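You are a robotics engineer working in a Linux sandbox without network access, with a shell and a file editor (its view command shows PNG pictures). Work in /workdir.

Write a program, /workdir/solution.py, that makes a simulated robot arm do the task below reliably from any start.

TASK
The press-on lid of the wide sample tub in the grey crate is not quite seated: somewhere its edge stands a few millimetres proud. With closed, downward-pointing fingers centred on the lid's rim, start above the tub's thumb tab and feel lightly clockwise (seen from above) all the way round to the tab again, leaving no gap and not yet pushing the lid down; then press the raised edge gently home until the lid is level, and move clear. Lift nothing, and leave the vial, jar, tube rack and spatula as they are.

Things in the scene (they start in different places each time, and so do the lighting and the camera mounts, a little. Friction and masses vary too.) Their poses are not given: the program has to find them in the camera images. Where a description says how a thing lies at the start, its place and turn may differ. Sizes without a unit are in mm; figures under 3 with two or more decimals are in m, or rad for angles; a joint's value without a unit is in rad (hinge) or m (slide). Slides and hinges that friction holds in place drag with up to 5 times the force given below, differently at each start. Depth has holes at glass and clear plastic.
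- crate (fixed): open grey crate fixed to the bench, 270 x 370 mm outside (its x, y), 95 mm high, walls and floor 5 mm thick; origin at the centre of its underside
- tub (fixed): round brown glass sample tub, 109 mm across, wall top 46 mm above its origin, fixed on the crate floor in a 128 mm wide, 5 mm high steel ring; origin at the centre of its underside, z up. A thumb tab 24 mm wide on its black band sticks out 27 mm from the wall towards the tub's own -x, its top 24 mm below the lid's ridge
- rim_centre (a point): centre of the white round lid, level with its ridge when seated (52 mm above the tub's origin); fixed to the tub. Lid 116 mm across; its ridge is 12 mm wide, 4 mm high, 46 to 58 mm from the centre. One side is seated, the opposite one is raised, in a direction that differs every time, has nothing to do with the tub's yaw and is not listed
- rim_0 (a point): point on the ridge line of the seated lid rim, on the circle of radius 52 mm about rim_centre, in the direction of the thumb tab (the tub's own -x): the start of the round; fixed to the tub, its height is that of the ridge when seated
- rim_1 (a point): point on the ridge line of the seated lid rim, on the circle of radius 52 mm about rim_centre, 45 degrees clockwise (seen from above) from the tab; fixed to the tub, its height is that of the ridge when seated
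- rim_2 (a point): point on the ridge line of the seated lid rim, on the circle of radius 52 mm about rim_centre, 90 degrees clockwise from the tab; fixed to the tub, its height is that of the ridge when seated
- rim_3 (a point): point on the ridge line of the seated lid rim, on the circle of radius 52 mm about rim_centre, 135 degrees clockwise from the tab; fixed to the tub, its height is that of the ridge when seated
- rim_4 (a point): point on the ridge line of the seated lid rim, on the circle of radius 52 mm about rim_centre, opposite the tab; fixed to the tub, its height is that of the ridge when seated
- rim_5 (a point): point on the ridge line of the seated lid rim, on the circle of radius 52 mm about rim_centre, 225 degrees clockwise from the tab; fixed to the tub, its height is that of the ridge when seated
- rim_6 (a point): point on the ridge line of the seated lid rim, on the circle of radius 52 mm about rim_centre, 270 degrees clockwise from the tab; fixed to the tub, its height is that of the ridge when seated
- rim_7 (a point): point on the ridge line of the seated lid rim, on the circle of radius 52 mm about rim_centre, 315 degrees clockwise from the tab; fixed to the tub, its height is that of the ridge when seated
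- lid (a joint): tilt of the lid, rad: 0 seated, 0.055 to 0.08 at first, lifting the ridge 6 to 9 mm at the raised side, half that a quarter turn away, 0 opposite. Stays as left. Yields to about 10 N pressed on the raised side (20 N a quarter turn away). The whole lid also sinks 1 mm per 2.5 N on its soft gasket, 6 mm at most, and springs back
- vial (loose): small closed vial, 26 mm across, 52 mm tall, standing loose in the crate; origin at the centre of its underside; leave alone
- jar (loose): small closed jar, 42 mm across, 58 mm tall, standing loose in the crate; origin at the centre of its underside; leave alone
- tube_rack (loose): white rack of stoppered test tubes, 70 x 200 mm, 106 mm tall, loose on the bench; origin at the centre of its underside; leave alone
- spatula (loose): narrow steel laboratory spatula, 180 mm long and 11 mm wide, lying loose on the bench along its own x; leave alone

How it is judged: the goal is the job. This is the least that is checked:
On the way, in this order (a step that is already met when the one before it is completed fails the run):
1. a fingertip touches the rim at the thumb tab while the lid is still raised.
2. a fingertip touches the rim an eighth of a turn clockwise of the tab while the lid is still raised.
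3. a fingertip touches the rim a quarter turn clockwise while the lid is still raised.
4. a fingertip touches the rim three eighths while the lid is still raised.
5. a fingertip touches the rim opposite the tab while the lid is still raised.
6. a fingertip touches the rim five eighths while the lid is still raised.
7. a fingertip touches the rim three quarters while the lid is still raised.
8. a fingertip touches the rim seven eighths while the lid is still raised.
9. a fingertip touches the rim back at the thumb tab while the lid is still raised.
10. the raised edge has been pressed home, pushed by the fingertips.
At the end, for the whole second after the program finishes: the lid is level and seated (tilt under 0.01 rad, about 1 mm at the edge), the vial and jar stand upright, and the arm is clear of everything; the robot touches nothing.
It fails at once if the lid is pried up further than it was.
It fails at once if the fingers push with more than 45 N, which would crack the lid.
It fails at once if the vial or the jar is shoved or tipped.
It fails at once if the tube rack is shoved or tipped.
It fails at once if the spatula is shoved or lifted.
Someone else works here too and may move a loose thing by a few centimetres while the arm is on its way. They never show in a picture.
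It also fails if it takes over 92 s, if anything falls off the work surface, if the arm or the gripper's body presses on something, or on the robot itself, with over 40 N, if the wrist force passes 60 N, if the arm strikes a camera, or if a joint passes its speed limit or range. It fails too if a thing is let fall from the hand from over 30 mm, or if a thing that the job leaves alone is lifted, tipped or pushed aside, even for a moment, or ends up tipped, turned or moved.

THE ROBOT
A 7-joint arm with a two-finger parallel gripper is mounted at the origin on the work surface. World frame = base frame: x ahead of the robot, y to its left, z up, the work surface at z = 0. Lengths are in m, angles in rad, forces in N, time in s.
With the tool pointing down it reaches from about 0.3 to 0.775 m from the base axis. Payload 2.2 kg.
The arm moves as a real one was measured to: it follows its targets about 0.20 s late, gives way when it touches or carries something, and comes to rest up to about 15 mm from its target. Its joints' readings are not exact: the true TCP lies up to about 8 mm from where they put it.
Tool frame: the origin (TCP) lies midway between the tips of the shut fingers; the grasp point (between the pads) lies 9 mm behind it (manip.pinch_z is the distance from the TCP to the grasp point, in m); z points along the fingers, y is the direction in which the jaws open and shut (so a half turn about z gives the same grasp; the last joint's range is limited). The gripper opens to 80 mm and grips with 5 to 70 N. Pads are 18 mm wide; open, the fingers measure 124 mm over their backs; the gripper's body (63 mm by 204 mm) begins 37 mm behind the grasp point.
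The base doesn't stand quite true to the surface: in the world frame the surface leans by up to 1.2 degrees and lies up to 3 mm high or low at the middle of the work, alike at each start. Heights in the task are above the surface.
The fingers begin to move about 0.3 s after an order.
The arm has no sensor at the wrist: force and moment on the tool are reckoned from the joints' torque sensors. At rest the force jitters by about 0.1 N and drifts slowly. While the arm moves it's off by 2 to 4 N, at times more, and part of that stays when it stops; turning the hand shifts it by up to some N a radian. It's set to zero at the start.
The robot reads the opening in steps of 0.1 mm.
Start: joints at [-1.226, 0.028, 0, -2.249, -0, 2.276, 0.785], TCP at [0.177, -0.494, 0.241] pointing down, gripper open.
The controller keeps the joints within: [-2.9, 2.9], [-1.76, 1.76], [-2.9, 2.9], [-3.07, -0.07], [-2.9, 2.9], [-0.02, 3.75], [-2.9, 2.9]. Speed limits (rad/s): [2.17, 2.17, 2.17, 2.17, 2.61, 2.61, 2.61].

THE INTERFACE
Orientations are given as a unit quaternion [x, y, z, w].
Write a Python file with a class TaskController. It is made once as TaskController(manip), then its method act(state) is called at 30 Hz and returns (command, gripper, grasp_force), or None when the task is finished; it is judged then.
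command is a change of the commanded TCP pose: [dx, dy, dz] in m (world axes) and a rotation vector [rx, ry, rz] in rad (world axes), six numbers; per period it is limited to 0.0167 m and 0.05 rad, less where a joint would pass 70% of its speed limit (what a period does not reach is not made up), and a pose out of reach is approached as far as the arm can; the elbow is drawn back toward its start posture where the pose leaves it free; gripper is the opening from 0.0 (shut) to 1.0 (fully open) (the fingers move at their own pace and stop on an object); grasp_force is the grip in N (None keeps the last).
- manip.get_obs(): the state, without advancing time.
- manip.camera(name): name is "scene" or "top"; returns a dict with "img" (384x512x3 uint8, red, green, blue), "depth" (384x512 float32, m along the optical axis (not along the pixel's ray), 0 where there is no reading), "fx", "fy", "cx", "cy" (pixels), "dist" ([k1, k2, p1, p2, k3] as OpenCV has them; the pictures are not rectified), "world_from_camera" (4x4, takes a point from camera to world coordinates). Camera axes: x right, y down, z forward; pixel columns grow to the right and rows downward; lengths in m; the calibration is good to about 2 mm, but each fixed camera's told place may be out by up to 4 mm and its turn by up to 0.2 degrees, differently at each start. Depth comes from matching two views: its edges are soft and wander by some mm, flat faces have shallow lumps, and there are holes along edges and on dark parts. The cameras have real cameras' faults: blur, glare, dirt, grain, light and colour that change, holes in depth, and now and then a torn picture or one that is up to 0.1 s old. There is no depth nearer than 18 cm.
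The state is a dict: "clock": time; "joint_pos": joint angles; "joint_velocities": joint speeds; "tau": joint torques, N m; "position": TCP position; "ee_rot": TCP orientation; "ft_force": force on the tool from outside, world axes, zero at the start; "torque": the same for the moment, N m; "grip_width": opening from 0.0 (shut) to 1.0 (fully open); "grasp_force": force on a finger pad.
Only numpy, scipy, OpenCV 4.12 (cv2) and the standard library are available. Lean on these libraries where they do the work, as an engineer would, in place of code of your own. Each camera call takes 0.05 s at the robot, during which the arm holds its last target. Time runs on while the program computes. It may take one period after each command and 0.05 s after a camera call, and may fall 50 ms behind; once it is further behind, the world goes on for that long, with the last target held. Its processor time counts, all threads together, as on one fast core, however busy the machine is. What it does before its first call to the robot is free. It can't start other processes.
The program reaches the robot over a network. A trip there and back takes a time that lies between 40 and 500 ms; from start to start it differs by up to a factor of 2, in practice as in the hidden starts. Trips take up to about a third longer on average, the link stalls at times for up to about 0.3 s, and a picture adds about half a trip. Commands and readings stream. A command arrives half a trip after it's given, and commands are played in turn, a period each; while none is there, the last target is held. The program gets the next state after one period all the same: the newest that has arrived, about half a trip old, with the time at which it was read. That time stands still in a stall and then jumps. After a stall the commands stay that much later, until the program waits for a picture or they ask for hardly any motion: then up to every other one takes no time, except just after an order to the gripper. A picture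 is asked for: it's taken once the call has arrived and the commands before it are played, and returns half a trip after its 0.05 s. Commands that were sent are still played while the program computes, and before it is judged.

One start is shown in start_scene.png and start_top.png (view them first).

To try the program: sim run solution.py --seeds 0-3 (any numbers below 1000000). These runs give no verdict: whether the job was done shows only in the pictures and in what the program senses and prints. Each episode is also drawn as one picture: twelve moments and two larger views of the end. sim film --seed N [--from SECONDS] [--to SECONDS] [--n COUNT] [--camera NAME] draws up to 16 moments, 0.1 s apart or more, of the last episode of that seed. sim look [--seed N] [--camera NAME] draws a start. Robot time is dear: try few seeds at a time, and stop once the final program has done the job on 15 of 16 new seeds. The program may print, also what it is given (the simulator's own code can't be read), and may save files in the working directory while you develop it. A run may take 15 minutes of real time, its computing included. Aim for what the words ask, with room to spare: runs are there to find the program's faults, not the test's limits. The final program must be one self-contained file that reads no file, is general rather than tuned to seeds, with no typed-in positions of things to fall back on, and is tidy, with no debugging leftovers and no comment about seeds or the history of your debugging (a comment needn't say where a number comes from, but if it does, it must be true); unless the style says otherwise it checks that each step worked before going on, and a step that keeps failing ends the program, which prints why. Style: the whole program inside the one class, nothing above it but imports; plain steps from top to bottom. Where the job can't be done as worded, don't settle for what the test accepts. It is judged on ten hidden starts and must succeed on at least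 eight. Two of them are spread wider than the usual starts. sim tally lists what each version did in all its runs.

View /workdir/start_scene.png

View /workdir/start_top.png

```bash
cd /workdir; ls -la; sim --help; sim run --help; sim look --help; sim film --help; nproc; python3 -c "import matplotlib; print(matplotlib.__version__)"
```

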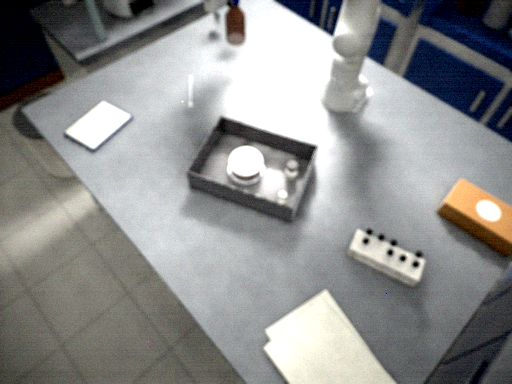

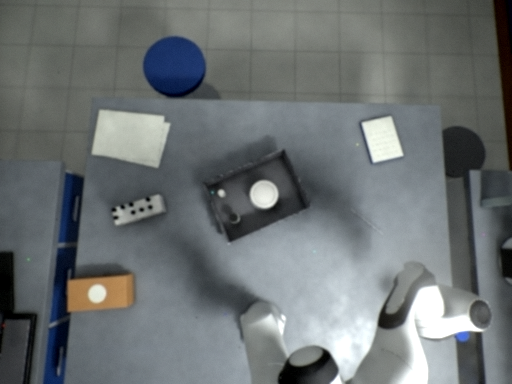

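```text
total 588
drwxr-xr-x  3 agent agent   4096 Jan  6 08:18 .
drwxr-xr-x 23 root  root    4096 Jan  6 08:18 ..
drwxr-xr-x  2 agent agent   4096 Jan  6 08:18 pics
-rw-r--r--  1 agent agent 334331 Jan  1  1970 start_scene.png
-rw-r--r--  1 agent agent 251365 Jan  1  1970 start_top.png
usage: sim [-h] {run,look,film,tally} ...

positional arguments:
  {run,look,film,tally}

options:
  -h, --help            show this help message and exit
usage: sim run [-h] [--seeds SEEDS] [--film] program

positional arguments:
  program

options:
  -h, --help     show this help message and exit
  --seeds SEEDS
  --film
usage: sim look [-h] [--seed SEED] [--camera CAMERA]

options:
  -h, --help       show this help message and exit
  --seed SEED
  --camera CAMERA
usage: sim film [-h] [--seed SEED] [--from START] [--to STOP] [--n N]
                [--camera CAMERA]

options:
  -h, --help       show this help message and exit
  --seed SEED
  --from START
  --to STOP
  --n N
  --camera CAMERA
4
Traceback (most recent call last):
  File "<string>", line 1, in <module>
    import matplotlib; print(matplotlib.__version__)
    ^^^^^^^^^^^^^^^^^
ModuleNotFoundError: No module named 'matplotlib'
```

```bash
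cd /workdir; mkdir -p data; cat > cap.py <<'E'
import numpy as np, pickle, time, os
class TaskController:
    def __init__(s, manip):
        s.m=manip
    def act(s, st):
        d={'top':[], 'scene':[], 'st':st}
        for i in range(6):
            for c in ('top','scene'):
                d[c].append(s.m.camera(c))
        print(st, s.m.get_obs()['clock'], s.m.pinch_z, [a for a in dir(s.m) if a[0]!='_'])
        for c in ('top','scene'): print({k:v for k,v in d[c][0].items() if k not in('img','depth')})
        n=len(os.listdir('/workdir/data'))
        pickle.dump(d,open('/workdir/data/c%d_%d.pkl'%(n,int(abs(d['top'][0]['world_from_camera'][0,3])*1e6)),'wb'))
        return None
E
time sim run cap.py --seeds 0-7; ls data pics
```

```text
seed 0: ran (4.88 s)
  peaks (forces smoothed over 0.04 s; joint_speed as a share of its limit): {'wrist_N': 0.06, 'joint_speed': 0.0}
  printed:
    {'clock': 0.0, 'joint_pos': array([-1.22610157e+00,  2.92770991e-02,  1.03185663e-04, -2.24859782e+00,
            4.27591512e-08,  2.27618906e+00,  7.85402978e-01]), 'joint_velocities': array([-0.00212951, -0.00120005, -0.00220266, -0.00057911,  0.00080443,
            0.00333488,  0.00026489]), 'tau': array([ 2.38954110e-01, -2.94121124e+01,  2.67923275e-01,  2.09792534e+01,
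            4.74180317e-01,  2.29631047e+00,  2.26944914e-02]), 'position': array([ 0.17741292, -0.49398694,  0.24037086]), 'ee_rot': array([ 8.17924165e-01, -5.75325430e-01, -6.88577194e-04, -4.86203344e-04]), 'ft_force': array([0., 0., 0.]), 'torque': array([-0.00170309, -0.00110162, -0.00256172]), 'grasp_force': 0.0, 'grip_width': 1.000136645962733} 3.4917 0.0088 ['MotionError', 'camera', 'get_obs', 'pinch_z']
    {'fx': 279.3813333333334, 'fy': 279.3813333333334, 'cx': 253.79333333333332, 'cy': 196.04399999999998, 'dist': array([0., 0., 0., 0., 0.]), 'world_from_camera': array([[-0.00585816, -0.98745854,  0.15776984,  0.33837921],
           [-0.99996415,  0.00482013, -0.00696121,  0.04904528],
           [ 0.00611344, -0.15780496, -0.98745138,  1.19198901],
           [ 0.        ,  0.        ,  0.        ,  1.        ]])}
    {'fx': 383.36, 'fy': 383.36, 'cx': 257.02, 'cy': 168.45999999999998, 'dist': array([ 0.16, -0.22,  0.  ,  0.  ,  0.  ]), 'world_from_camera': array([[-0.7307371 ,  0.55035782, -0.403893  ,  1.04096634],
           [ 0.68260391,  0.59658576, -0.42206318,  0.61882192],
           [ 0.00867104, -0.58411617, -0.81162375,  1.13520023],
           [ 0.        ,  0.        ,  0.        ,  1.        ]])}
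seed 1: ran (3.83 s)
  peaks (forces smoothed over 0.04 s; joint_speed as a share of its limit): {'wrist_N': 0.06, 'joint_speed': 0.0}
  printed:
    {'clock': 0.0, 'joint_pos': array([-1.22609969e+00,  2.92788241e-02,  1.00560670e-04, -2.24859969e+00,
            5.74477201e-07,  2.27619404e+00,  7.85399258e-01]), 'joint_velocities': array([-0.00182412, -0.00042448,  0.00178172,  0.00122755,  0.00106658,
            0.00174968,  0.0008632 ]), 'tau': array([ 2.39489301e-01, -2.94081301e+01,  2.69837724e-01,  2.09839939e+01,
            4.77727723e-01,  2.29783996e+00,  2.26321389e-02]), 'position': array([ 0.17741266, -0.49398722,  0.24036958]), 'ee_rot': array([ 8.17924923e-01, -5.75324353e-01, -6.87917387e-04, -4.85941966e-04]), 'ft_force': array([0., 0., 0.]), 'torque': array([ 0.00252793, -0.00578379,  0.00171119]), 'grasp_force': 0.0, 'grip_width': 1.000136645962733} 2.4833 0.0088 ['MotionError', 'camera', 'get_obs', 'pinch_z']
    {'fx': 279.3813333333334, 'fy': 279.3813333333334, 'cx': 253.79333333333332, 'cy': 196.04399999999998, 'dist': array([0., 0., 0., 0., 0.]), 'world_from_camera': array([[-0.0199676 , -0.9859094 ,  0.16608417,  0.3235114 ],
           [-0.99979973,  0.01946771, -0.00463741,  0.05895647],
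           [ 0.00133879, -0.1661435 , -0.98610068,  1.21470422],
           [ 0.        ,  0.        ,  0.        ,  1.        ]])}
    {'fx': 383.36, 'fy': 383.36, 'cx': 257.02, 'cy': 168.45999999999998, 'dist': array([ 0.16, -0.22,  0.  ,  0.  ,  0.  ]), 'world_from_camera': array([[-0.70938458,  0.56907485, -0.41584533,  1.04263014],
           [ 0.70478757,  0.57853072, -0.41058092,  0.59667365],
           [ 0.00692803, -0.58434239, -0.81147765,  1.09881914],
           [ 0.        ,  0.        ,  0.        ,  1.        ]])}
seed 2: ran (4.74 s)
  peaks (forces smoothed over 0.04 s; joint_speed as a share of its limit): {'wrist_N': 0.06, 'joint_speed': 0.0}
  printed:
    {'clock': 0.0, 'joint_pos': array([-1.22609716e+00,  2.92788886e-02,  1.01771270e-04, -2.24859799e+00,
           -1.47338704e-06,  2.27619555e+00,  7.85400512e-01]), 'joint_velocities': array([ 0.00126071,  0.00040876,  0.00077843, -0.0021016 ,  0.00080877,
            0.00068408,  0.00021764]), 'tau': array([ 2.38882267e-01, -2.94117854e+01,  2.63885822e-01,  2.09792099e+01,
            4.75271318e-01,  2.29658074e+00,  1.83869756e-02]), 'position': array([ 0.17741465, -0.49398759,  0.24037041]), 'ee_rot': array([ 8.17926022e-01, -5.75322792e-01, -6.87070916e-04, -4.84413238e-04]), 'ft_force': array([0., 0., 0.]), 'torque': array([ 0.00063665,  0.00332145, -0.00180899]), 'grasp_force': 0.0, 'grip_width': 1.000136645962733} 3.375 0.0088 ['MotionError', 'camera', 'get_obs', 'pinch_z']
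    {'fx': 279.3813333333334, 'fy': 279.3813333333334, 'cx': 253.79333333333332, 'cy': 196.04399999999998, 'dist': array([0., 0., 0., 0., 0.]), 'world_from_camera': array([[ 0.01496383, -0.98688039,  0.16075814,  0.33320931],
           [-0.9993778 , -0.01989721, -0.0291223 ,  0.07688063],
           [ 0.03193886, -0.16022233, -0.98656409,  1.21763485],
           [ 0.        ,  0.        ,  0.        ,  1.        ]])}
    {'fx': 383.36, 'fy': 383.36, 'cx': 257.02, 'cy': 168.45999999999998, 'dist': array([ 0.16, -0.22,  0.  ,  0.  ,  0.  ]), 'world_from_camera': array([[-0.72053729,  0.56284332, -0.40501037,  1.06082605],
           [ 0.69329962,  0.57404993, -0.43566308,  0.62331649],
           [-0.01271388, -0.59470503, -0.80384344,  1.12278927],
           [ 0.        ,  0.        ,  0.        ,  1.        ]])}
seed 3: ran (3.82 s)
  peaks (forces smoothed over 0.04 s; joint_speed as a share of its limit): {'wrist_N': 0.06, 'joint_speed': 0.0}
  printed:
    {'clock': 0.0, 'joint_pos': array([-1.22609898e+00,  2.92785499e-02,  9.98912702e-05, -2.24859821e+00,
            3.10781247e-06,  2.27619304e+00,  7.85401106e-01]), 'joint_velocities': array([ 1.70606732e-04,  8.20931325e-04, -8.85228346e-04, -1.61536268e-03,
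           -2.03008923e-04, -1.10621317e-03, -5.46971917e-05]), 'tau': array([ 2.42925367e-01, -2.94100848e+01,  2.65964951e-01,  2.09755731e+01,
            4.75167785e-01,  2.29889219e+00,  2.34632675e-02]), 'position': array([ 0.17741308, -0.49398751,  0.24037028]), 'ee_rot': array([ 8.17923930e-01, -5.75325766e-01, -6.87055538e-04, -4.86500994e-04]), 'ft_force': array([0., 0., 0.]), 'torque': array([-0.00168245, -0.00233891, -0.0035766 ]), 'grasp_force': 0.0, 'grip_width': 1.000136645962733} 2.45 0.0088 ['MotionError', 'camera', 'get_obs', 'pinch_z']
    {'fx': 279.3813333333334, 'fy': 279.3813333333334, 'cx': 253.79333333333332, 'cy': 196.04399999999998, 'dist': array([0., 0., 0., 0., 0.]), 'world_from_camera': array([[ 0.02309335, -0.99104375,  0.13152558,  0.34648132],
           [-0.99972471, -0.0223466 ,  0.00715091,  0.05996332],
           [-0.00414771, -0.13165451, -0.99128698,  1.21894062],
           [ 0.        ,  0.        ,  0.        ,  1.        ]])}
    {'fx': 383.36, 'fy': 383.36, 'cx': 257.02, 'cy': 168.45999999999998, 'dist': array([ 0.16, -0.22,  0.  ,  0.  ,  0.  ]), 'world_from_camera': array([[-0.72040148,  0.56175604, -0.40675775,  1.05940759],
           [ 0.69355212,  0.58122989, -0.42562575,  0.6074289 ],
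           [-0.00267807, -0.58872912, -0.80832596,  1.12399528],
           [ 0.        ,  0.        ,  0.        ,  1.        ]])}
seed 4: ran (4.22 s)
  peaks (forces smoothed over 0.04 s; joint_speed as a share of its limit): {'wrist_N': 0.06, 'joint_speed': 0.0}
  printed:
    {'clock': 0.0, 'joint_pos': array([-1.22609925e+00,  2.92789034e-02,  1.01239749e-04, -2.24859670e+00,
            9.67117826e-07,  2.27619292e+00,  7.85397021e-01]), 'joint_velocities': array([-6.44935134e-04, -1.26253680e-03, -1.43185643e-03, -8.65751927e-05,
            5.97950365e-04, -2.53865424e-04, -6.01119259e-05]), 'tau': array([ 2.40311394e-01, -2.94150083e+01,  2.64509680e-01,  2.09799402e+01,
            4.73356175e-01,  2.30182340e+00,  1.74222575e-02]), 'position': array([ 0.17741358, -0.49398791,  0.24037073]), 'ee_rot': array([ 8.17925816e-01, -5.75323084e-01, -6.87091746e-04, -4.85556559e-04]), 'ft_force': array([0., 0., 0.]), 'torque': array([ 0.00664323, -0.00477145,  0.00713407]), 'grasp_force': 0.0, 'grip_width': 1.000136645962733} 2.8583 0.0088 ['MotionError', 'camera', 'get_obs', 'pinch_z']
    {'fx': 279.3813333333334, 'fy': 279.3813333333334, 'cx': 253.79333333333332, 'cy': 196.04399999999998, 'dist': array([0., 0., 0., 0., 0.]), 'world_from_camera': array([[ 0.01308408, -0.98573135,  0.1678169 ,  0.32418845],
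           [-0.99987106, -0.01133529,  0.01137455,  0.04616164],
           [-0.00931   , -0.16794409, -0.98575256,  1.21901525],
           [ 0.        ,  0.        ,  0.        ,  1.        ]])}
    {'fx': 383.36, 'fy': 383.36, 'cx': 257.02, 'cy': 168.45999999999998, 'dist': array([ 0.16, -0.22,  0.  ,  0.  ,  0.  ]), 'world_from_camera': array([[-0.70478921,  0.56864377, -0.42416556,  1.05717727],
           [ 0.70941309,  0.56300397, -0.42398065,  0.63310925],
           [-0.00228706, -0.59972559, -0.80020246,  1.12183356],
           [ 0.        ,  0.        ,  0.        ,  1.        ]])}
seed 5: ran (5.15 s)
  peaks (forces smoothed over 0.04 s; joint_speed as a share of its limit): {'wrist_N': 0.06, 'joint_speed': 0.0}
  printed:
    {'clock': 0.0, 'joint_pos': array([-1.22609884e+00,  2.92769075e-02,  1.00750318e-04, -2.24860108e+00,
            1.32468491e-06,  2.27619055e+00,  7.85396451e-01]), 'joint_velocities': array([-0.00106545, -0.00218635,  0.00016196, -0.00061166,  0.00071752,
           -0.00246947, -0.00127093]), 'tau': array([ 2.41972413e-01, -2.94159756e+01,  2.68159545e-01,  2.09737400e+01,
            4.72637555e-01,  2.29559174e+00,  2.43196187e-02]), 'position': array([ 0.17741286, -0.49398593,  0.24036968]), 'ee_rot': array([ 8.17925888e-01, -5.75322979e-01, -6.88959658e-04, -4.87028188e-04]), 'ft_force': array([0., 0., 0.]), 'torque': array([-0.00056143,  0.00150277,  0.00240896]), 'grasp_force': 0.0, 'grip_width': 1.000136645962733} 3.7333 0.0088 ['MotionError', 'camera', 'get_obs', 'pinch_z']
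    {'fx': 279.3813333333334, 'fy': 279.3813333333334, 'cx': 253.79333333333332, 'cy': 196.04399999999998, 'dist': array([0., 0., 0., 0., 0.]), 'world_from_camera': array([[-0.01459646, -0.98810617,  0.15307886,  0.33236299],
           [-0.99967524,  0.01122285, -0.02287939,  0.07141637],
           [ 0.02088928, -0.15336311, -0.98794909,  1.20593645],
           [ 0.        ,  0.        ,  0.        ,  1.        ]])}
    {'fx': 383.36, 'fy': 383.36, 'cx': 257.02, 'cy': 168.45999999999998, 'dist': array([ 0.16, -0.22,  0.  ,  0.  ,  0.  ]), 'world_from_camera': array([[-0.74754952,  0.53055075, -0.39960682,  1.04624716],
           [ 0.66398946,  0.61229253, -0.42920375,  0.60529798],
           [ 0.0169619 , -0.58618578, -0.80999909,  1.12192301],
           [ 0.        ,  0.        ,  0.        ,  1.        ]])}
seed 6: ran (5.08 s)
  peaks (forces smoothed over 0.04 s; joint_speed as a share of its limit): {'wrist_N': 0.06, 'joint_speed': 0.0}
  printed:
    {'clock': 0.0, 'joint_pos': array([-1.22610174e+00,  2.92765984e-02,  1.00682332e-04, -2.24859901e+00,
           -2.09892331e-06,  2.27619522e+00,  7.85399708e-01]), 'joint_velocities': array([ 9.65489915e-05, -1.42602451e-03, -1.13952868e-03,  6.78974001e-05,
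            2.22045368e-04, -3.81456561e-04,  1.37661261e-04]), 'tau': array([ 2.43688601e-01, -2.94083364e+01,  2.68093227e-01,  2.09799678e+01,
            4.70877866e-01,  2.29862203e+00,  1.98517561e-02]), 'position': array([ 0.17741168, -0.49398836,  0.24037114]), 'ee_rot': array([ 8.17924739e-01, -5.75324618e-01, -6.86829470e-04, -4.83936181e-04]), 'ft_force': array([0., 0., 0.]), 'torque': array([0.00292265, 0.00106358, 0.00135554]), 'grasp_force': 0.0, 'grip_width': 1.000136645962733} 3.7083 0.0088 ['MotionError', 'camera', 'get_obs', 'pinch_z']
    {'fx': 279.3813333333334, 'fy': 279.3813333333334, 'cx': 253.79333333333332, 'cy': 196.04399999999998, 'dist': array([0., 0., 0., 0., 0.]), 'world_from_camera': array([[ 0.01189098, -0.98994461,  0.14095489,  0.36042074],
           [-0.99990945, -0.01266018, -0.00456155,  0.04492316],
           [ 0.00630019, -0.14088788, -0.99000551,  1.2068204 ],
           [ 0.        ,  0.        ,  0.        ,  1.        ]])}
    {'fx': 383.36, 'fy': 383.36, 'cx': 257.02, 'cy': 168.45999999999998, 'dist': array([ 0.16, -0.22,  0.  ,  0.  ,  0.  ]), 'world_from_camera': array([[-0.71933768,  0.56428937, -0.4051306 ,  1.04210608],
           [ 0.69465493,  0.58667896, -0.4162479 ,  0.61130943],
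           [ 0.00279733, -0.58084877, -0.81400668,  1.12804807],
           [ 0.        ,  0.        ,  0.        ,  1.        ]])}
seed 7: ran (3.79 s)
  peaks (forces smoothed over 0.04 s; joint_speed as a share of its limit): {'wrist_N': 0.06, 'joint_speed': 0.0}
  printed:
    {'clock': 0.0, 'joint_pos': array([-1.22610105e+00,  2.92789676e-02,  1.00281277e-04, -2.24860180e+00,
            9.82291427e-07,  2.27619116e+00,  7.85399609e-01]), 'joint_velocities': array([ 5.34118645e-05, -1.51830107e-04,  1.24070651e-03, -1.77597375e-03,
            5.66560811e-04,  9.81491507e-04, -8.42163645e-04]), 'tau': array([ 2.47125449e-01, -2.94145468e+01,  2.61470003e-01,  2.09836530e+01,
            4.73063372e-01,  2.29202906e+00,  2.29871840e-02]), 'position': array([ 0.17741139, -0.49398608,  0.24036833]), 'ee_rot': array([ 8.17924272e-01, -5.75325275e-01, -6.89927417e-04, -4.87541146e-04]), 'ft_force': array([0., 0., 0.]), 'torque': array([-0.0035676 ,  0.00238917,  0.00647241]), 'grasp_force': 0.0, 'grip_width': 1.000136645962733} 2.4417 0.0088 ['MotionError', 'camera', 'get_obs', 'pinch_z']
    {'fx': 279.3813333333334, 'fy': 279.3813333333334, 'cx': 253.79333333333332, 'cy': 196.04399999999998, 'dist': array([0., 0., 0., 0., 0.]), 'world_from_camera': array([[ 0.02852401, -0.98531383,  0.16835389,  0.3206909 ],
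           [-0.99956078, -0.02676111,  0.01273151,  0.05051839],
           [-0.0080392 , -0.1686431 , -0.9856444 ,  1.19825736],
           [ 0.        ,  0.        ,  0.        ,  1.        ]])}
    {'fx': 383.36, 'fy': 383.36, 'cx': 257.02, 'cy': 168.45999999999998, 'dist': array([ 0.16, -0.22,  0.  ,  0.  ,  0.  ]), 'world_from_camera': array([[-0.72033961,  0.56438942, -0.40320642,  1.03547671],
           [ 0.69351429,  0.57581674, -0.43298153,  0.59983376],
           [-0.01219719, -0.59152317, -0.80619574,  1.09753951],
           [ 0.        ,  0.        ,  0.        ,  1.        ]])}
8 run
data:
c0_346481.pkl
c1_333209.pkl
c2_323511.pkl
c3_338379.pkl
c4_324188.pkl
c5_360420.pkl
c6_332362.pkl
c7_320690.pkl

pics:

real	0m19.356s
user	0m0.020s
sys	0m0.016s
```

```bash
cd /workdir; cat > v.py <<'E'
import numpy as np, pickle, glob, cv2
def proj(c,P):
    T=np.linalg.inv(c['world_from_camera']); p=P@T[:3,:3].T+T[:3,3]
    x=p[...,0]/p[...,2]; y=p[...,1]/p[...,2]; r=x*x+y*y; k=1+c['dist'][0]*r+c['dist'][1]*r*r
    return (x*k*c['fx']+c['cx']).astype('f4'),(y*k*c['fy']+c['cy']).astype('f4')
def cloud(c,D):
    v,u=np.mgrid[:384,:512]
    K=np.array([[c['fx'],0,c['cx']],[0,c['fy'],c['cy']],[0,0,1]])
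    n=cv2.undistortPoints(np.dstack([u,v]).astype('f4').reshape(-1,1,2),K,c['dist']).reshape(384,512,2)
    p=np.dstack([n*D[...,None],D]); T=c['world_from_camera']
    return p@T[:3,:3].T+T[:3,3]
if __name__=='__main__':
  rows=[];full=[]
  for f in sorted(glob.glob('data/c*.pkl')):
    d=pickle.load(open(f,'rb'))
    I={k:np.mean([c['img'] for c in d[k]],0) for k in('top','scene')}
    full.append(np.hstack([d[k][0]['img'] for k in('top','scene')]))
    D={}
    for k in I:
        a=np.array([c['depth'] for c in d[k]]); D[k]=a.sum(0)/np.maximum((a>0).sum(0),1)
    P=cloud(d['top'][0],D['top'])
    m=((P[...,2]>.04)&(P[...,2]<.085)&(I['top'].min(2)>140)&(P[...,0]>.3)&(P[...,0]<.8)&(abs(P[...,1])<.3)).astype('u1')
    dt=cv2.distanceTransform(m,cv2.DIST_L2,5); v,u=np.unravel_index(dt.argmax(),dt.shape); C=P[v,u]; print(f,C)
    row=[]
    for k in I:
        u,v=proj(d[k][0],C[None]); u=int(u[0]);v=int(v[0]); s=np.s_[v-36:v+36,u-36:u+36]
        row.append(cv2.resize((255*(I[k][s]/255)**.6).astype('u1'),(360,360),interpolation=cv2.INTER_CUBIC)[...,::-1])
        z=cloud(d[k][0],D[k])[...,2][s]; z=cv2.applyColorMap(np.clip((z+.01)/.09*255,0,255).astype('u1'),cv2.COLORMAP_TURBO); z[D[k][s]==0]=0
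        row.append(cv2.resize(z,(360,360),interpolation=cv2.INTER_NEAREST))
    rows.append(np.hstack(row))
  cv2.imwrite('a.png',np.vstack(rows[:4]));cv2.imwrite('b.png',np.vstack(rows[4:8]))
  cv2.imwrite('c.png',np.hstack([np.vstack(full[:4]),np.vstack(full[4:8])])[...,::-1])
E
python3 v.py
```

View /workdir/a.png

View /workdir/b.png

View /workdir/c.png

```text
data/c0_346481.pkl [ 0.55917561 -0.00759971  0.05000741]
data/c1_333209.pkl [0.59534723 0.00908035 0.0622439 ]
data/c2_323511.pkl [0.59873672 0.08523977 0.04910533]
data/c3_338379.pkl [ 0.62381198 -0.07682977  0.06198213]
data/c4_324188.pkl [ 0.57456726 -0.12218619  0.06348484]
data/c5_360420.pkl [0.56263575 0.02249544 0.05626839]
data/c6_332362.pkl [ 0.53893458 -0.0022455   0.06104856]
data/c7_320690.pkl [ 0.62041037 -0.03339921  0.05878414]
```

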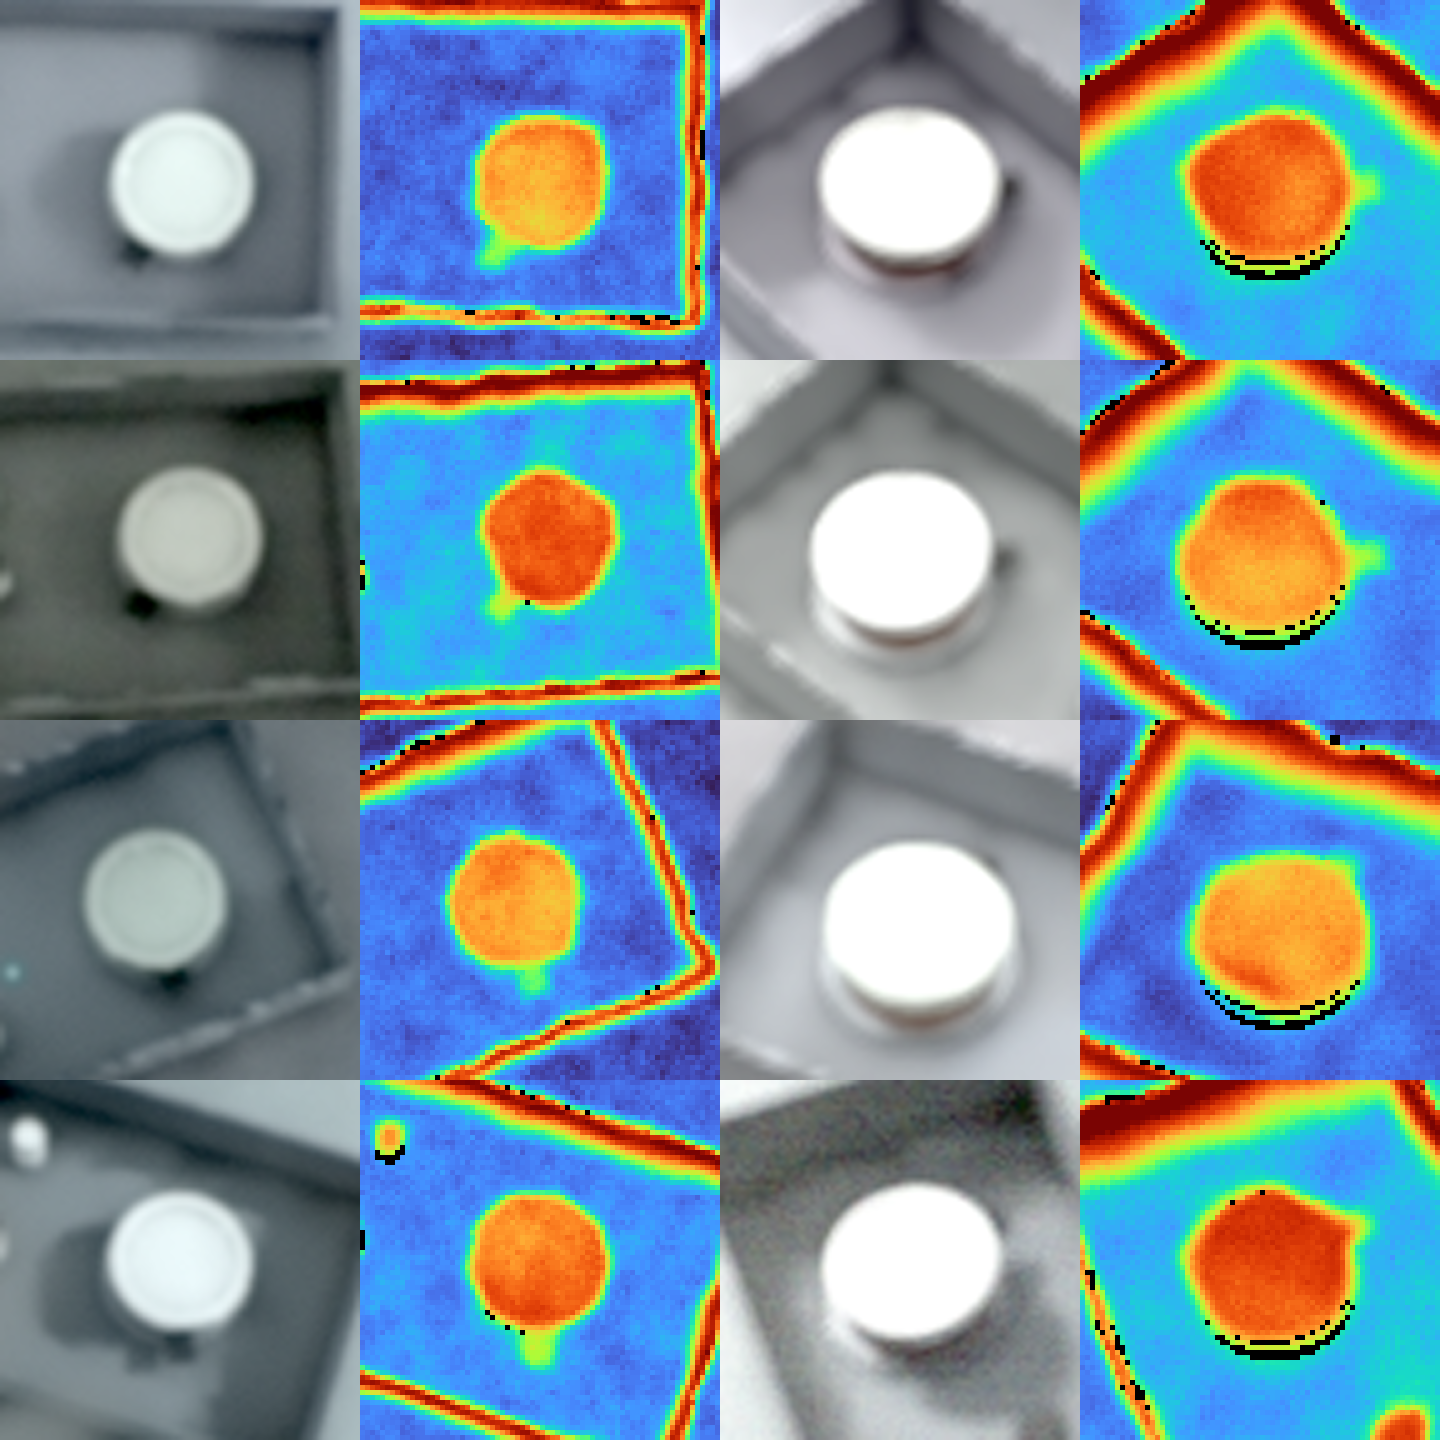

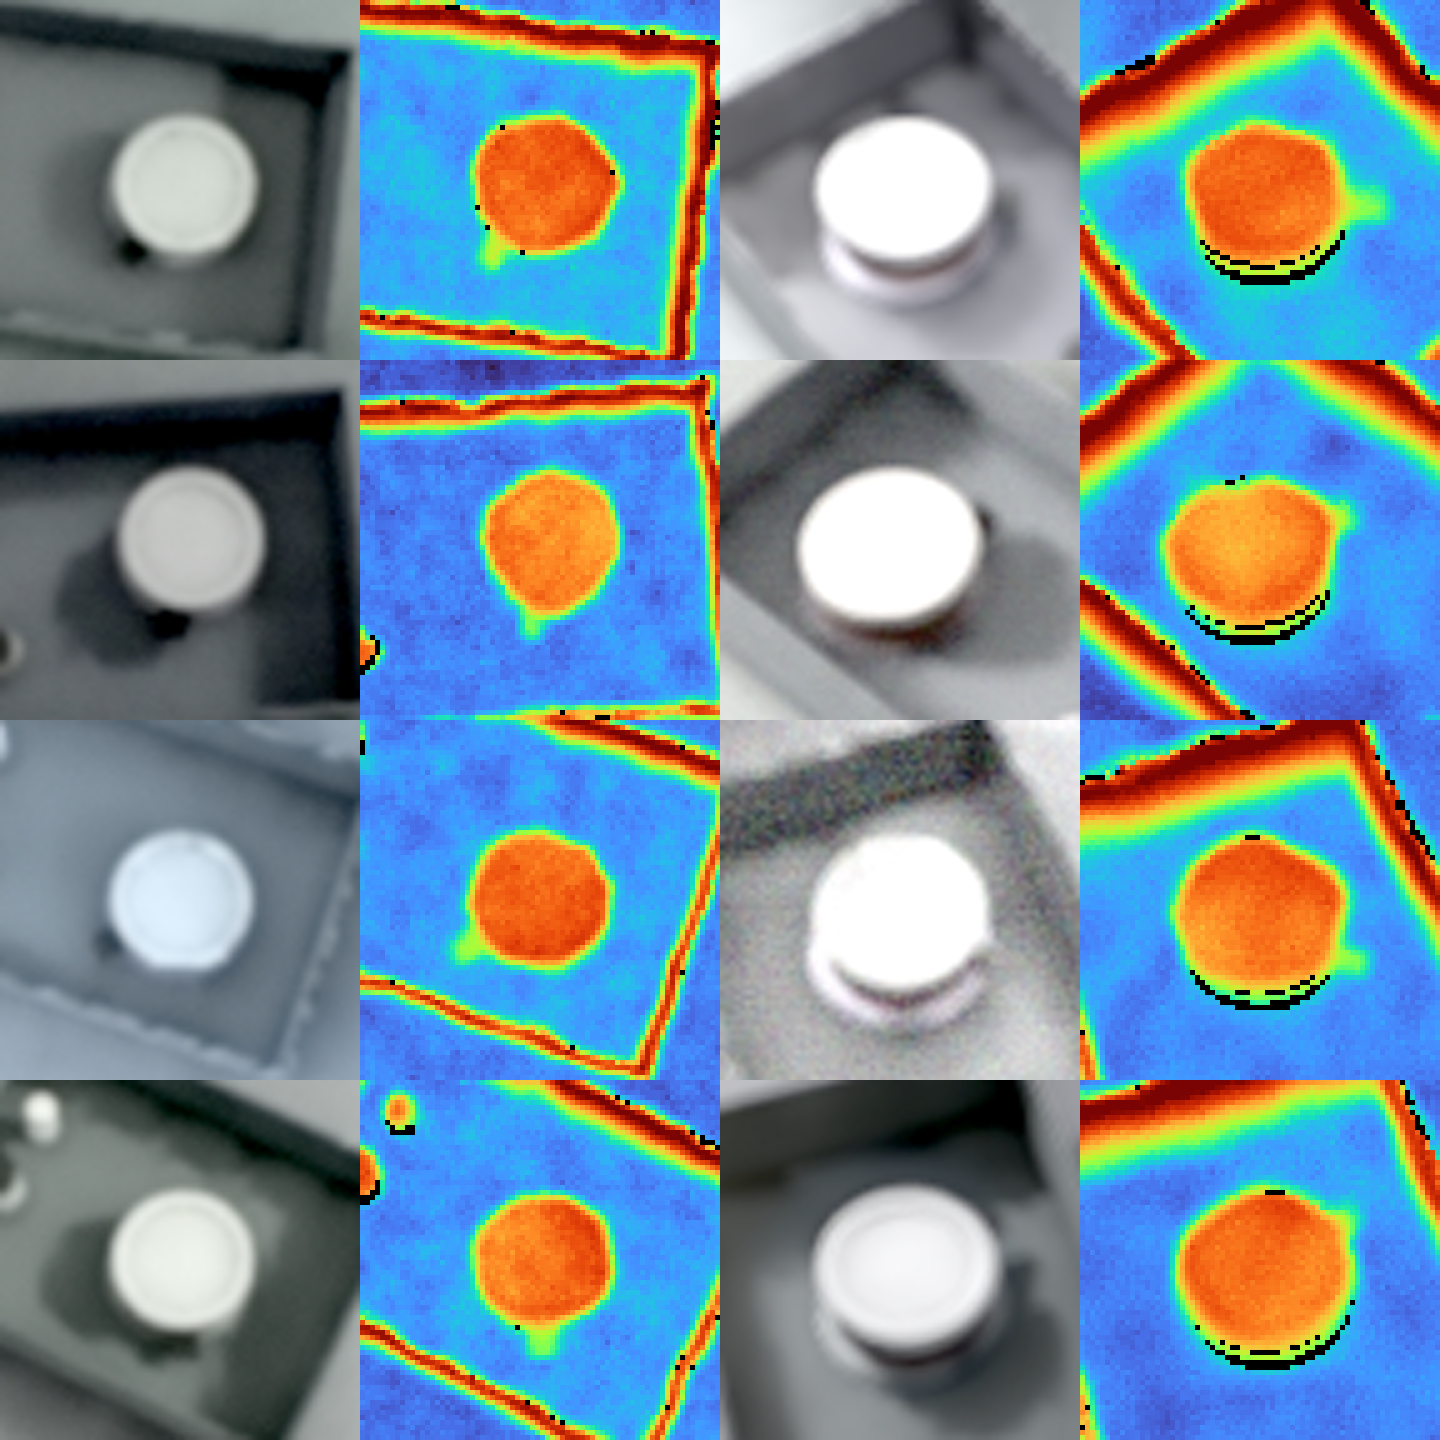

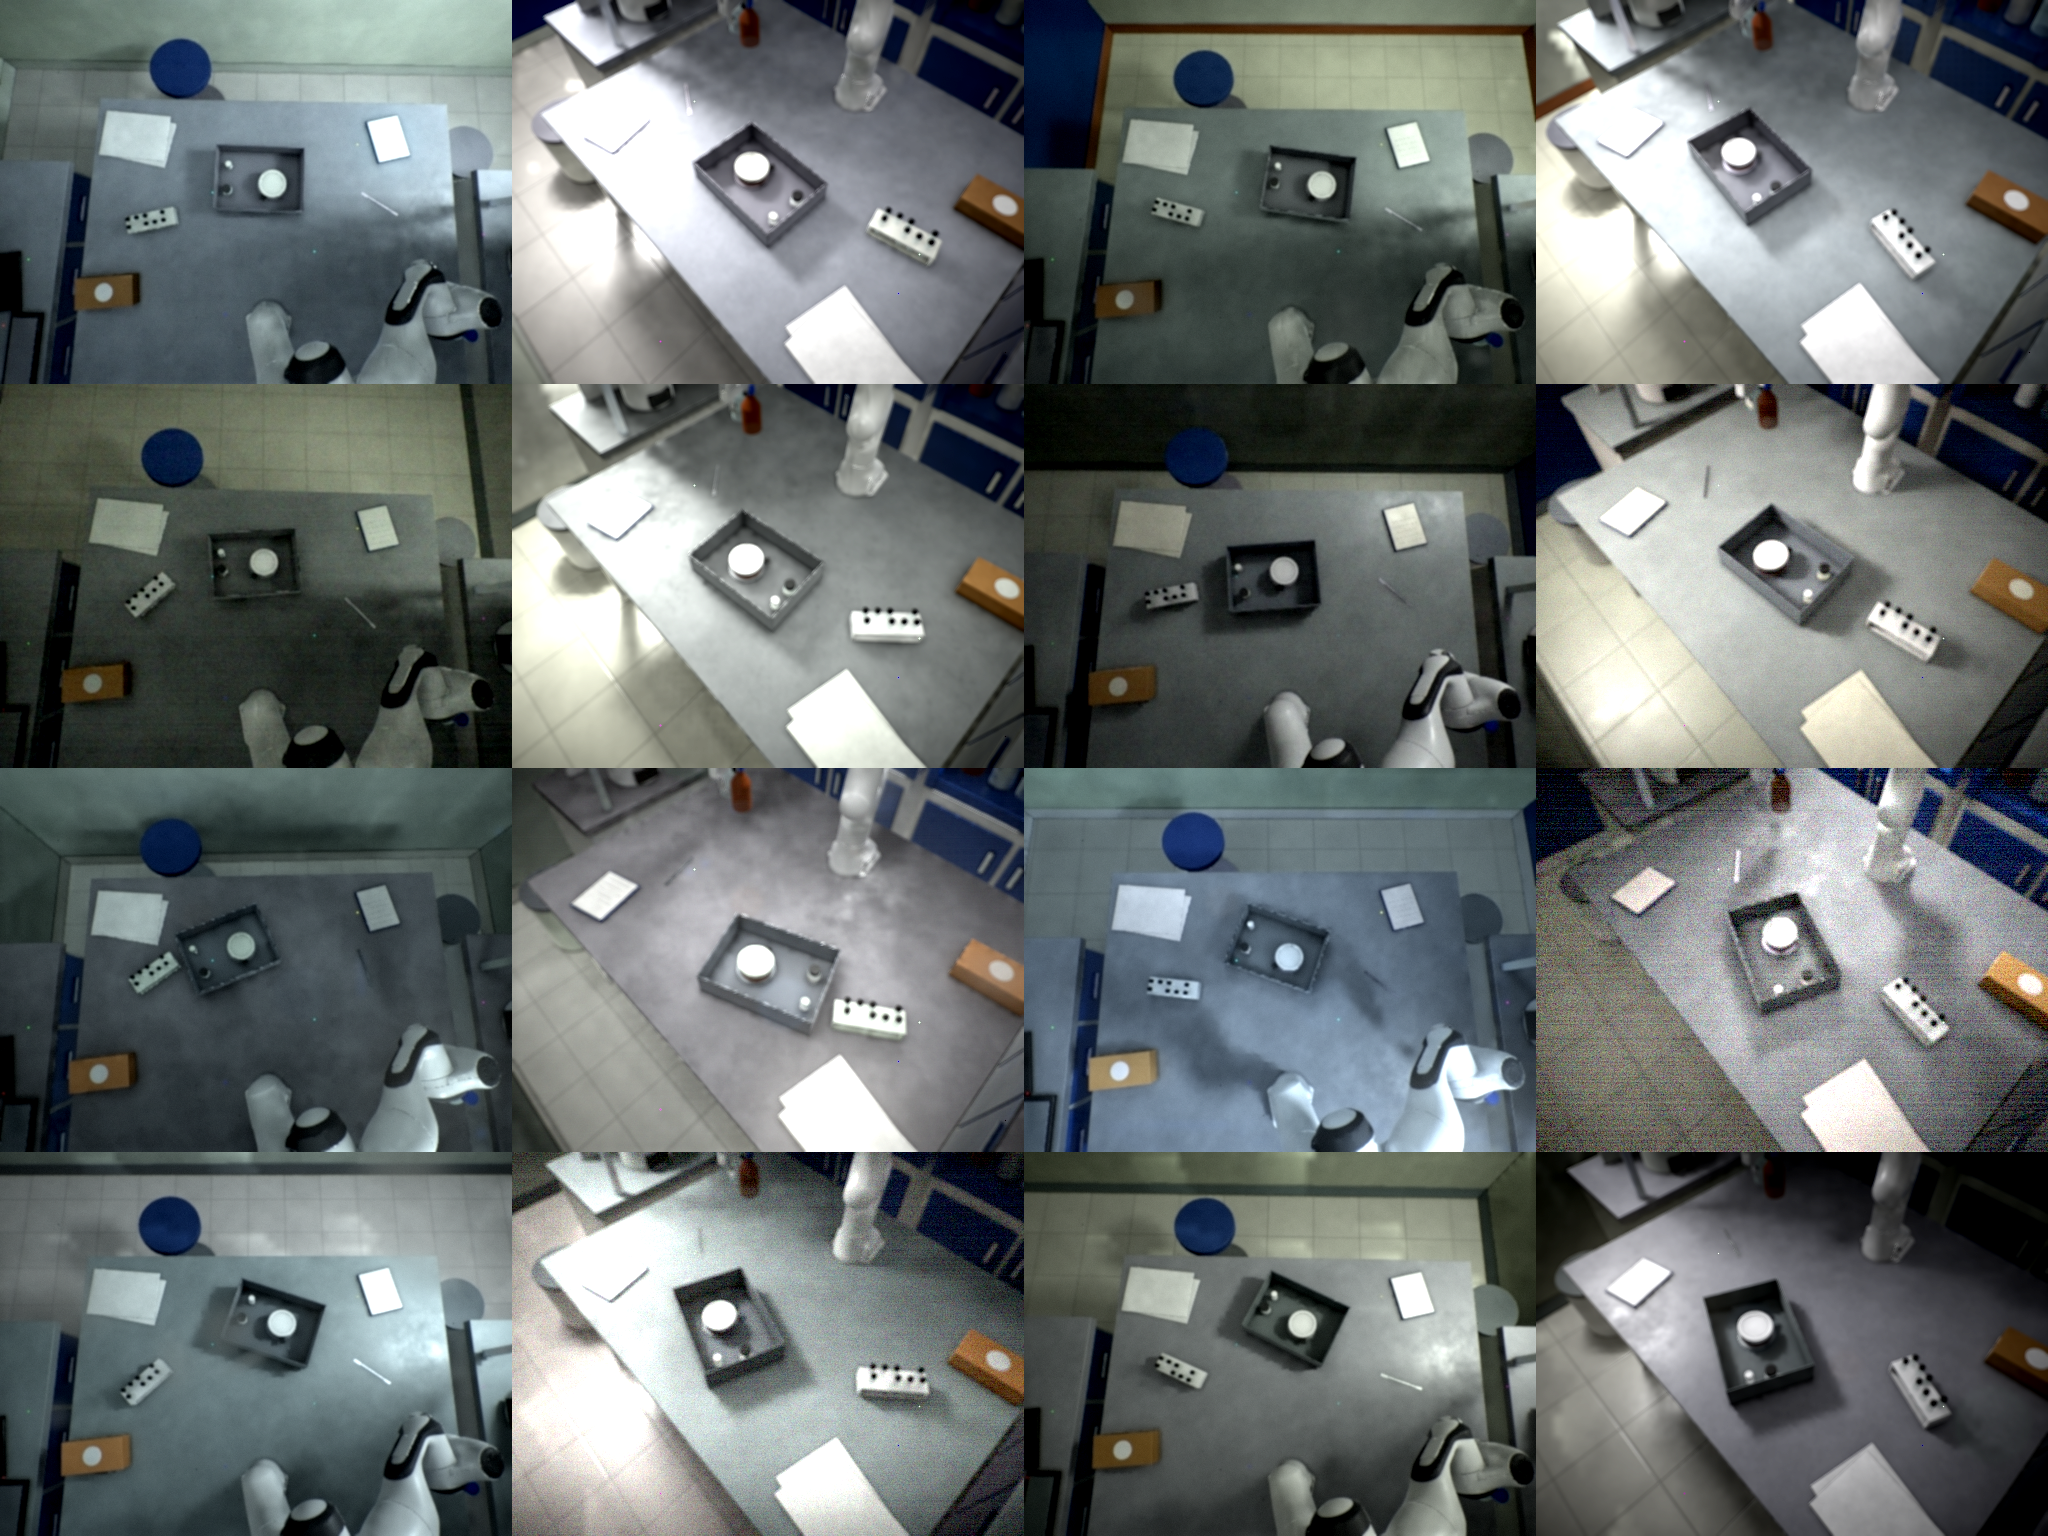

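```bash
cd /workdir; cat > per.py <<'E'
import numpy as np, cv2
from scipy import ndimage, optimize
class Per:
    def project(self, cam, pts):
        T=np.linalg.inv(cam['world_from_camera']); p=pts@T[:3,:3].T+T[:3,3]
        n=p[...,:2]/p[...,2:]; r=(n*n).sum(-1,keepdims=True); k=cam['dist']
        return (n*(1+k[0]*r+k[1]*r*r)*[cam['fx'],cam['fy']]+[cam['cx'],cam['cy']]).astype('f4')
    def look(self, shots):
        cam=dict(shots[0])
        cam['grey']=np.median([cv2.cvtColor(s['img'],cv2.COLOR_RGB2GRAY) for s in shots],0).astype('f4')
        d=np.sort([s['depth'] for s in shots],0); n=(d>0).sum(0)
        D=np.take_along_axis(d,(len(d)-1-n//2)[None].clip(0),0)[0]
        v,u=np.mgrid[:384,:512]
        K=np.array([[cam['fx'],0,cam['cx']],[0,cam['fy'],cam['cy']],[0,0,1]])
        r=cv2.undistortPoints(np.dstack([u,v]).astype('f4').reshape(-1,1,2),K,cam['dist']).reshape(384,512,2)
        T=cam['world_from_camera']
        P=np.dstack([r*D[...,None],D])@T[:3,:3].T+T[:3,3]
        P=P[(D>0)&(P[...,0]>.2)&(P[...,0]<.9)&(abs(P[...,1])<.5)&(abs(P[...,2])<.13)]
        A=np.c_[P[::7,:2],np.ones(len(P[::7]))]; z=P[::7,2]; pl=np.zeros(3)
        for tol in(.025,.012,.006,.006):
            k=abs(A@pl-z)<tol; pl=np.linalg.lstsq(A[k],z[k],rcond=None)[0]
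        cam['plane']=pl; P[:,2]-=P[:,:2]@pl[:2]+pl[2]; cam['pts']=P
        return cam
    def coarse(self,cam):
        P=cam['pts']; g=.004
        ij=((P[:,:2]-[.2,-.5])/g).astype(int); H=np.full((176,251),-1,'f4'); np.maximum.at(H,tuple(ij.T),P[:,2])
        H=H[tuple(ndimage.distance_transform_edt(H<-.5,return_distances=False,return_indices=True))]
        r=np.hypot(*np.mgrid[-21:22,-21:22])*g
        disc=(r<.05).astype('f4'); ring=((r>.066)&(r<.082)).astype('f4')
        s=cv2.filter2D((abs(H-.058)<.016).astype('f4'),-1,disc/disc.sum())+cv2.filter2D((H<.035).astype('f4'),-1,ring/ring.sum())
        s=cv2.GaussianBlur(s,(0,0),1.5)
        i=np.unravel_index(s.argmax(),s.shape)
        return (np.array(i)+.5)*g+[.2,-.5], s.max()
    def outline(self,cam,c,z):
        a=np.radians(np.arange(0,360,5)); u=np.c_[np.cos(a),np.sin(a)]; rs=np.arange(.044,.074,.0005)
        for _ in range(3):
            xy=c+u[:,None]*rs[None,:,None]
            uv=self.project(cam,np.dstack([xy,np.full(xy.shape[:2],z)]))
            pr=cv2.remap(cam['grey'],uv,None,cv2.INTER_CUBIC)
            gr=ndimage.gaussian_filter1d(pr,3,axis=1,order=1)
            e=c+u*rs[gr.argmin(1)][:,None]
            f=optimize.least_squares(lambda q:np.linalg.norm(e-q[:2],axis=1)-q[2],[*c,.058],loss='cauchy',f_scale=.0007)
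            c=f.x[:2]
        return c,f.x[2],np.median(abs(f.fun))
    def tab_depth(self,cam,c):
        P=cam['pts']; d=P[:,:2]-c; r=np.linalg.norm(d,axis=1)
        c=P[(r<.07)&(P[:,2]>.045)&(P[:,2]<.08),:2].mean(0); d=P[:,:2]-c; r=np.linalg.norm(d,axis=1)
        k=(r>.064)&(r<.086)&(P[:,2]>.02)&(P[:,2]<.045)
        a=np.arctan2(d[k,1],d[k,0]); A=np.radians(np.arange(360))
        s=np.exp((np.cos(a[None]-A[:,None])-1)/.15**2).sum(1)
        return s,c
    def tab_dark(self,cam,c,z):
        A=np.radians(np.arange(360)); u=np.c_[np.cos(A),np.sin(A)]; rs=np.arange(.068,.079,.002)
        xy=c+u[:,None]*rs[None,:,None]
        pr=np.log(5+cv2.remap(cam['grey'],self.project(cam,np.dstack([xy,np.full(xy.shape[:2],z)])),None,cv2.INTER_CUBIC).mean(1))
        pr=ndimage.gaussian_filter1d(pr,3,mode='wrap')
        return (np.roll(pr,17)+np.roll(pr,-17))/2-pr
if __name__=='__main__':
    import glob,pickle,time
    p=Per()
    for f in sorted(glob.glob('data/c*.pkl')):
        d=pickle.load(open(f,'rb')); print(f)
        for k in('top','scene'):
            t=time.process_time()
            cam=p.look(d[k][:3]); c0,s=p.coarse(cam); z0=cam['plane']@[*c0,1]
            c,r,e=p.outline(cam,c0,z0+.057); sd,cd=p.tab_depth(cam,c); sk=p.tab_dark(cam,c,z0+.033)
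            P=cam['pts'];h=np.median(P[np.linalg.norm(P[:,:2]-c,axis=1)<.04,2])
            print('  %5s'%k,(cam['plane'][:2]*1e3).round(1),'z0 %.1f h %.1f'%(z0*1e3,h*1e3),(c0*1e3).round(),round(s,2),(c*1e3).round(1),(cd*1e3).round(1),'r %.1f e %.2f'%(r*1e3,e*1e3),'tab',sd.argmax(),sd.max().round(1),sk.argmax(),sk.max().round(2),round(time.process_time()-t,2))
E
python3 per.py
```

```text
data/c0_346481.pkl
    top [-6.2 -5.4] z0 -2.4 h 54.1 [562.  -6.] 1.94 [558.2  -7.2] [560.2  -7.1] r 59.7 e 0.70 tab 147 24.7 147 0.89 0.08
  scene [-5.8 -4.9] z0 5.7 h 54.9 [554.  -6.] 1.9 [560.7  -2.6] [562.4   1.4] r 61.0 e 0.94 tab 154 17.0 145 0.67 0.07
data/c1_333209.pkl
    top [-4.5 -4.1] z0 6.2 h 56.1 [602.   2.] 1.93 [601.7   2. ] [598.9   3.5] r 58.7 e 0.65 tab 145 14.5 145 1.64 0.06
  scene [-5.3 -0.5] z0 -0.1 h 55.5 [594.   6.] 1.84 [597.4   5.9] [600.1  12.2] r 63.3 e 0.89 tab 148 29.9 140 0.55 0.07
data/c2_323511.pkl
    top [-6.8  1.4] z0 -1.2 h 54.6 [602. 110.] 1.96 [600.7 108.3] [599.1 108.5] r 59.0 e 0.56 tab 192 14.4 192 1.0 0.07
  scene [-5.6 -0.6] z0 -3.0 h 56.3 [602. 102.] 1.93 [604.5 101.6] [607.7 109.5] r 60.8 e 0.55 tab 193 18.2 45 0.16 0.07
data/c3_338379.pkl
    top [-5.6 -2.9] z0 2.0 h 56.5 [630. -74.] 1.93 [626.4 -76.1] [624.5 -73.7] r 58.6 e 0.76 tab 180 23.7 181 0.53 0.06
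  scene [-10.7  -1.9] z0 7.4 h 58.6 [614. -82.] 1.84 [617.7 -76. ] [620.4 -69.7] r 61.4 e 1.49 tab 183 14.6 175 0.4 0.07
data/c4_324188.pkl
    top [-7.2 -4.5] z0 6.0 h 54.6 [ 578. -126.] 1.93 [ 573.1 -124.5] [ 573.7 -123.4] r 58.9 e 0.49 tab 144 15.9 143 1.56 0.06
  scene [-8.8 -2.2] z0 4.6 h 56.8 [ 574. -130.] 1.84 [ 579.3 -124.5] [ 580.9 -118.3] r 64.1 e 1.33 tab 146 26.0 131 0.37 0.07
data/c5_360420.pkl
    top [-5.8 -6.3] z0 0.4 h 55.3 [566.  18.] 1.95 [566.   14.8] [563.9  15.7] r 59.0 e 0.46 tab 167 14.7 168 1.3 0.06
  scene [-6.  -3.8] z0 0.7 h 53.4 [566.  14.] 1.88 [569.7  14.6] [572.8  20.7] r 61.7 e 0.78 tab 172 23.9 71 0.85 0.07
data/c6_332362.pkl
    top [-6.1 -2.9] z0 3.6 h 57.8 [546.  -2.] 1.94 [540.7  -1.6] [ 5.411e+02 -1.000e-01] r 58.7 e 0.64 tab 119 23.0 118 0.56 0.06
  scene [-9.3 -5.3] z0 1.9 h 58.1 [534. -10.] 1.84 [543.7  -6. ] [544.6  -1.3] r 64.1 e 2.05 tab 122 16.0 54 0.41 0.08
data/c7_320690.pkl
    top [-2.8 -5.3] z0 3.1 h 56.2 [626. -34.] 1.96 [622.9 -33.4] [620.8 -34.7] r 59.2 e 0.28 tab 182 10.6 167 0.43 0.06
  scene [-8.2 -3.7] z0 0.3 h 59.2 [618. -42.] 1.85 [620.  -36.3] [624.7 -29.7] r 62.3 e 2.26 tab 184 16.4 81 0.56 0.08
```

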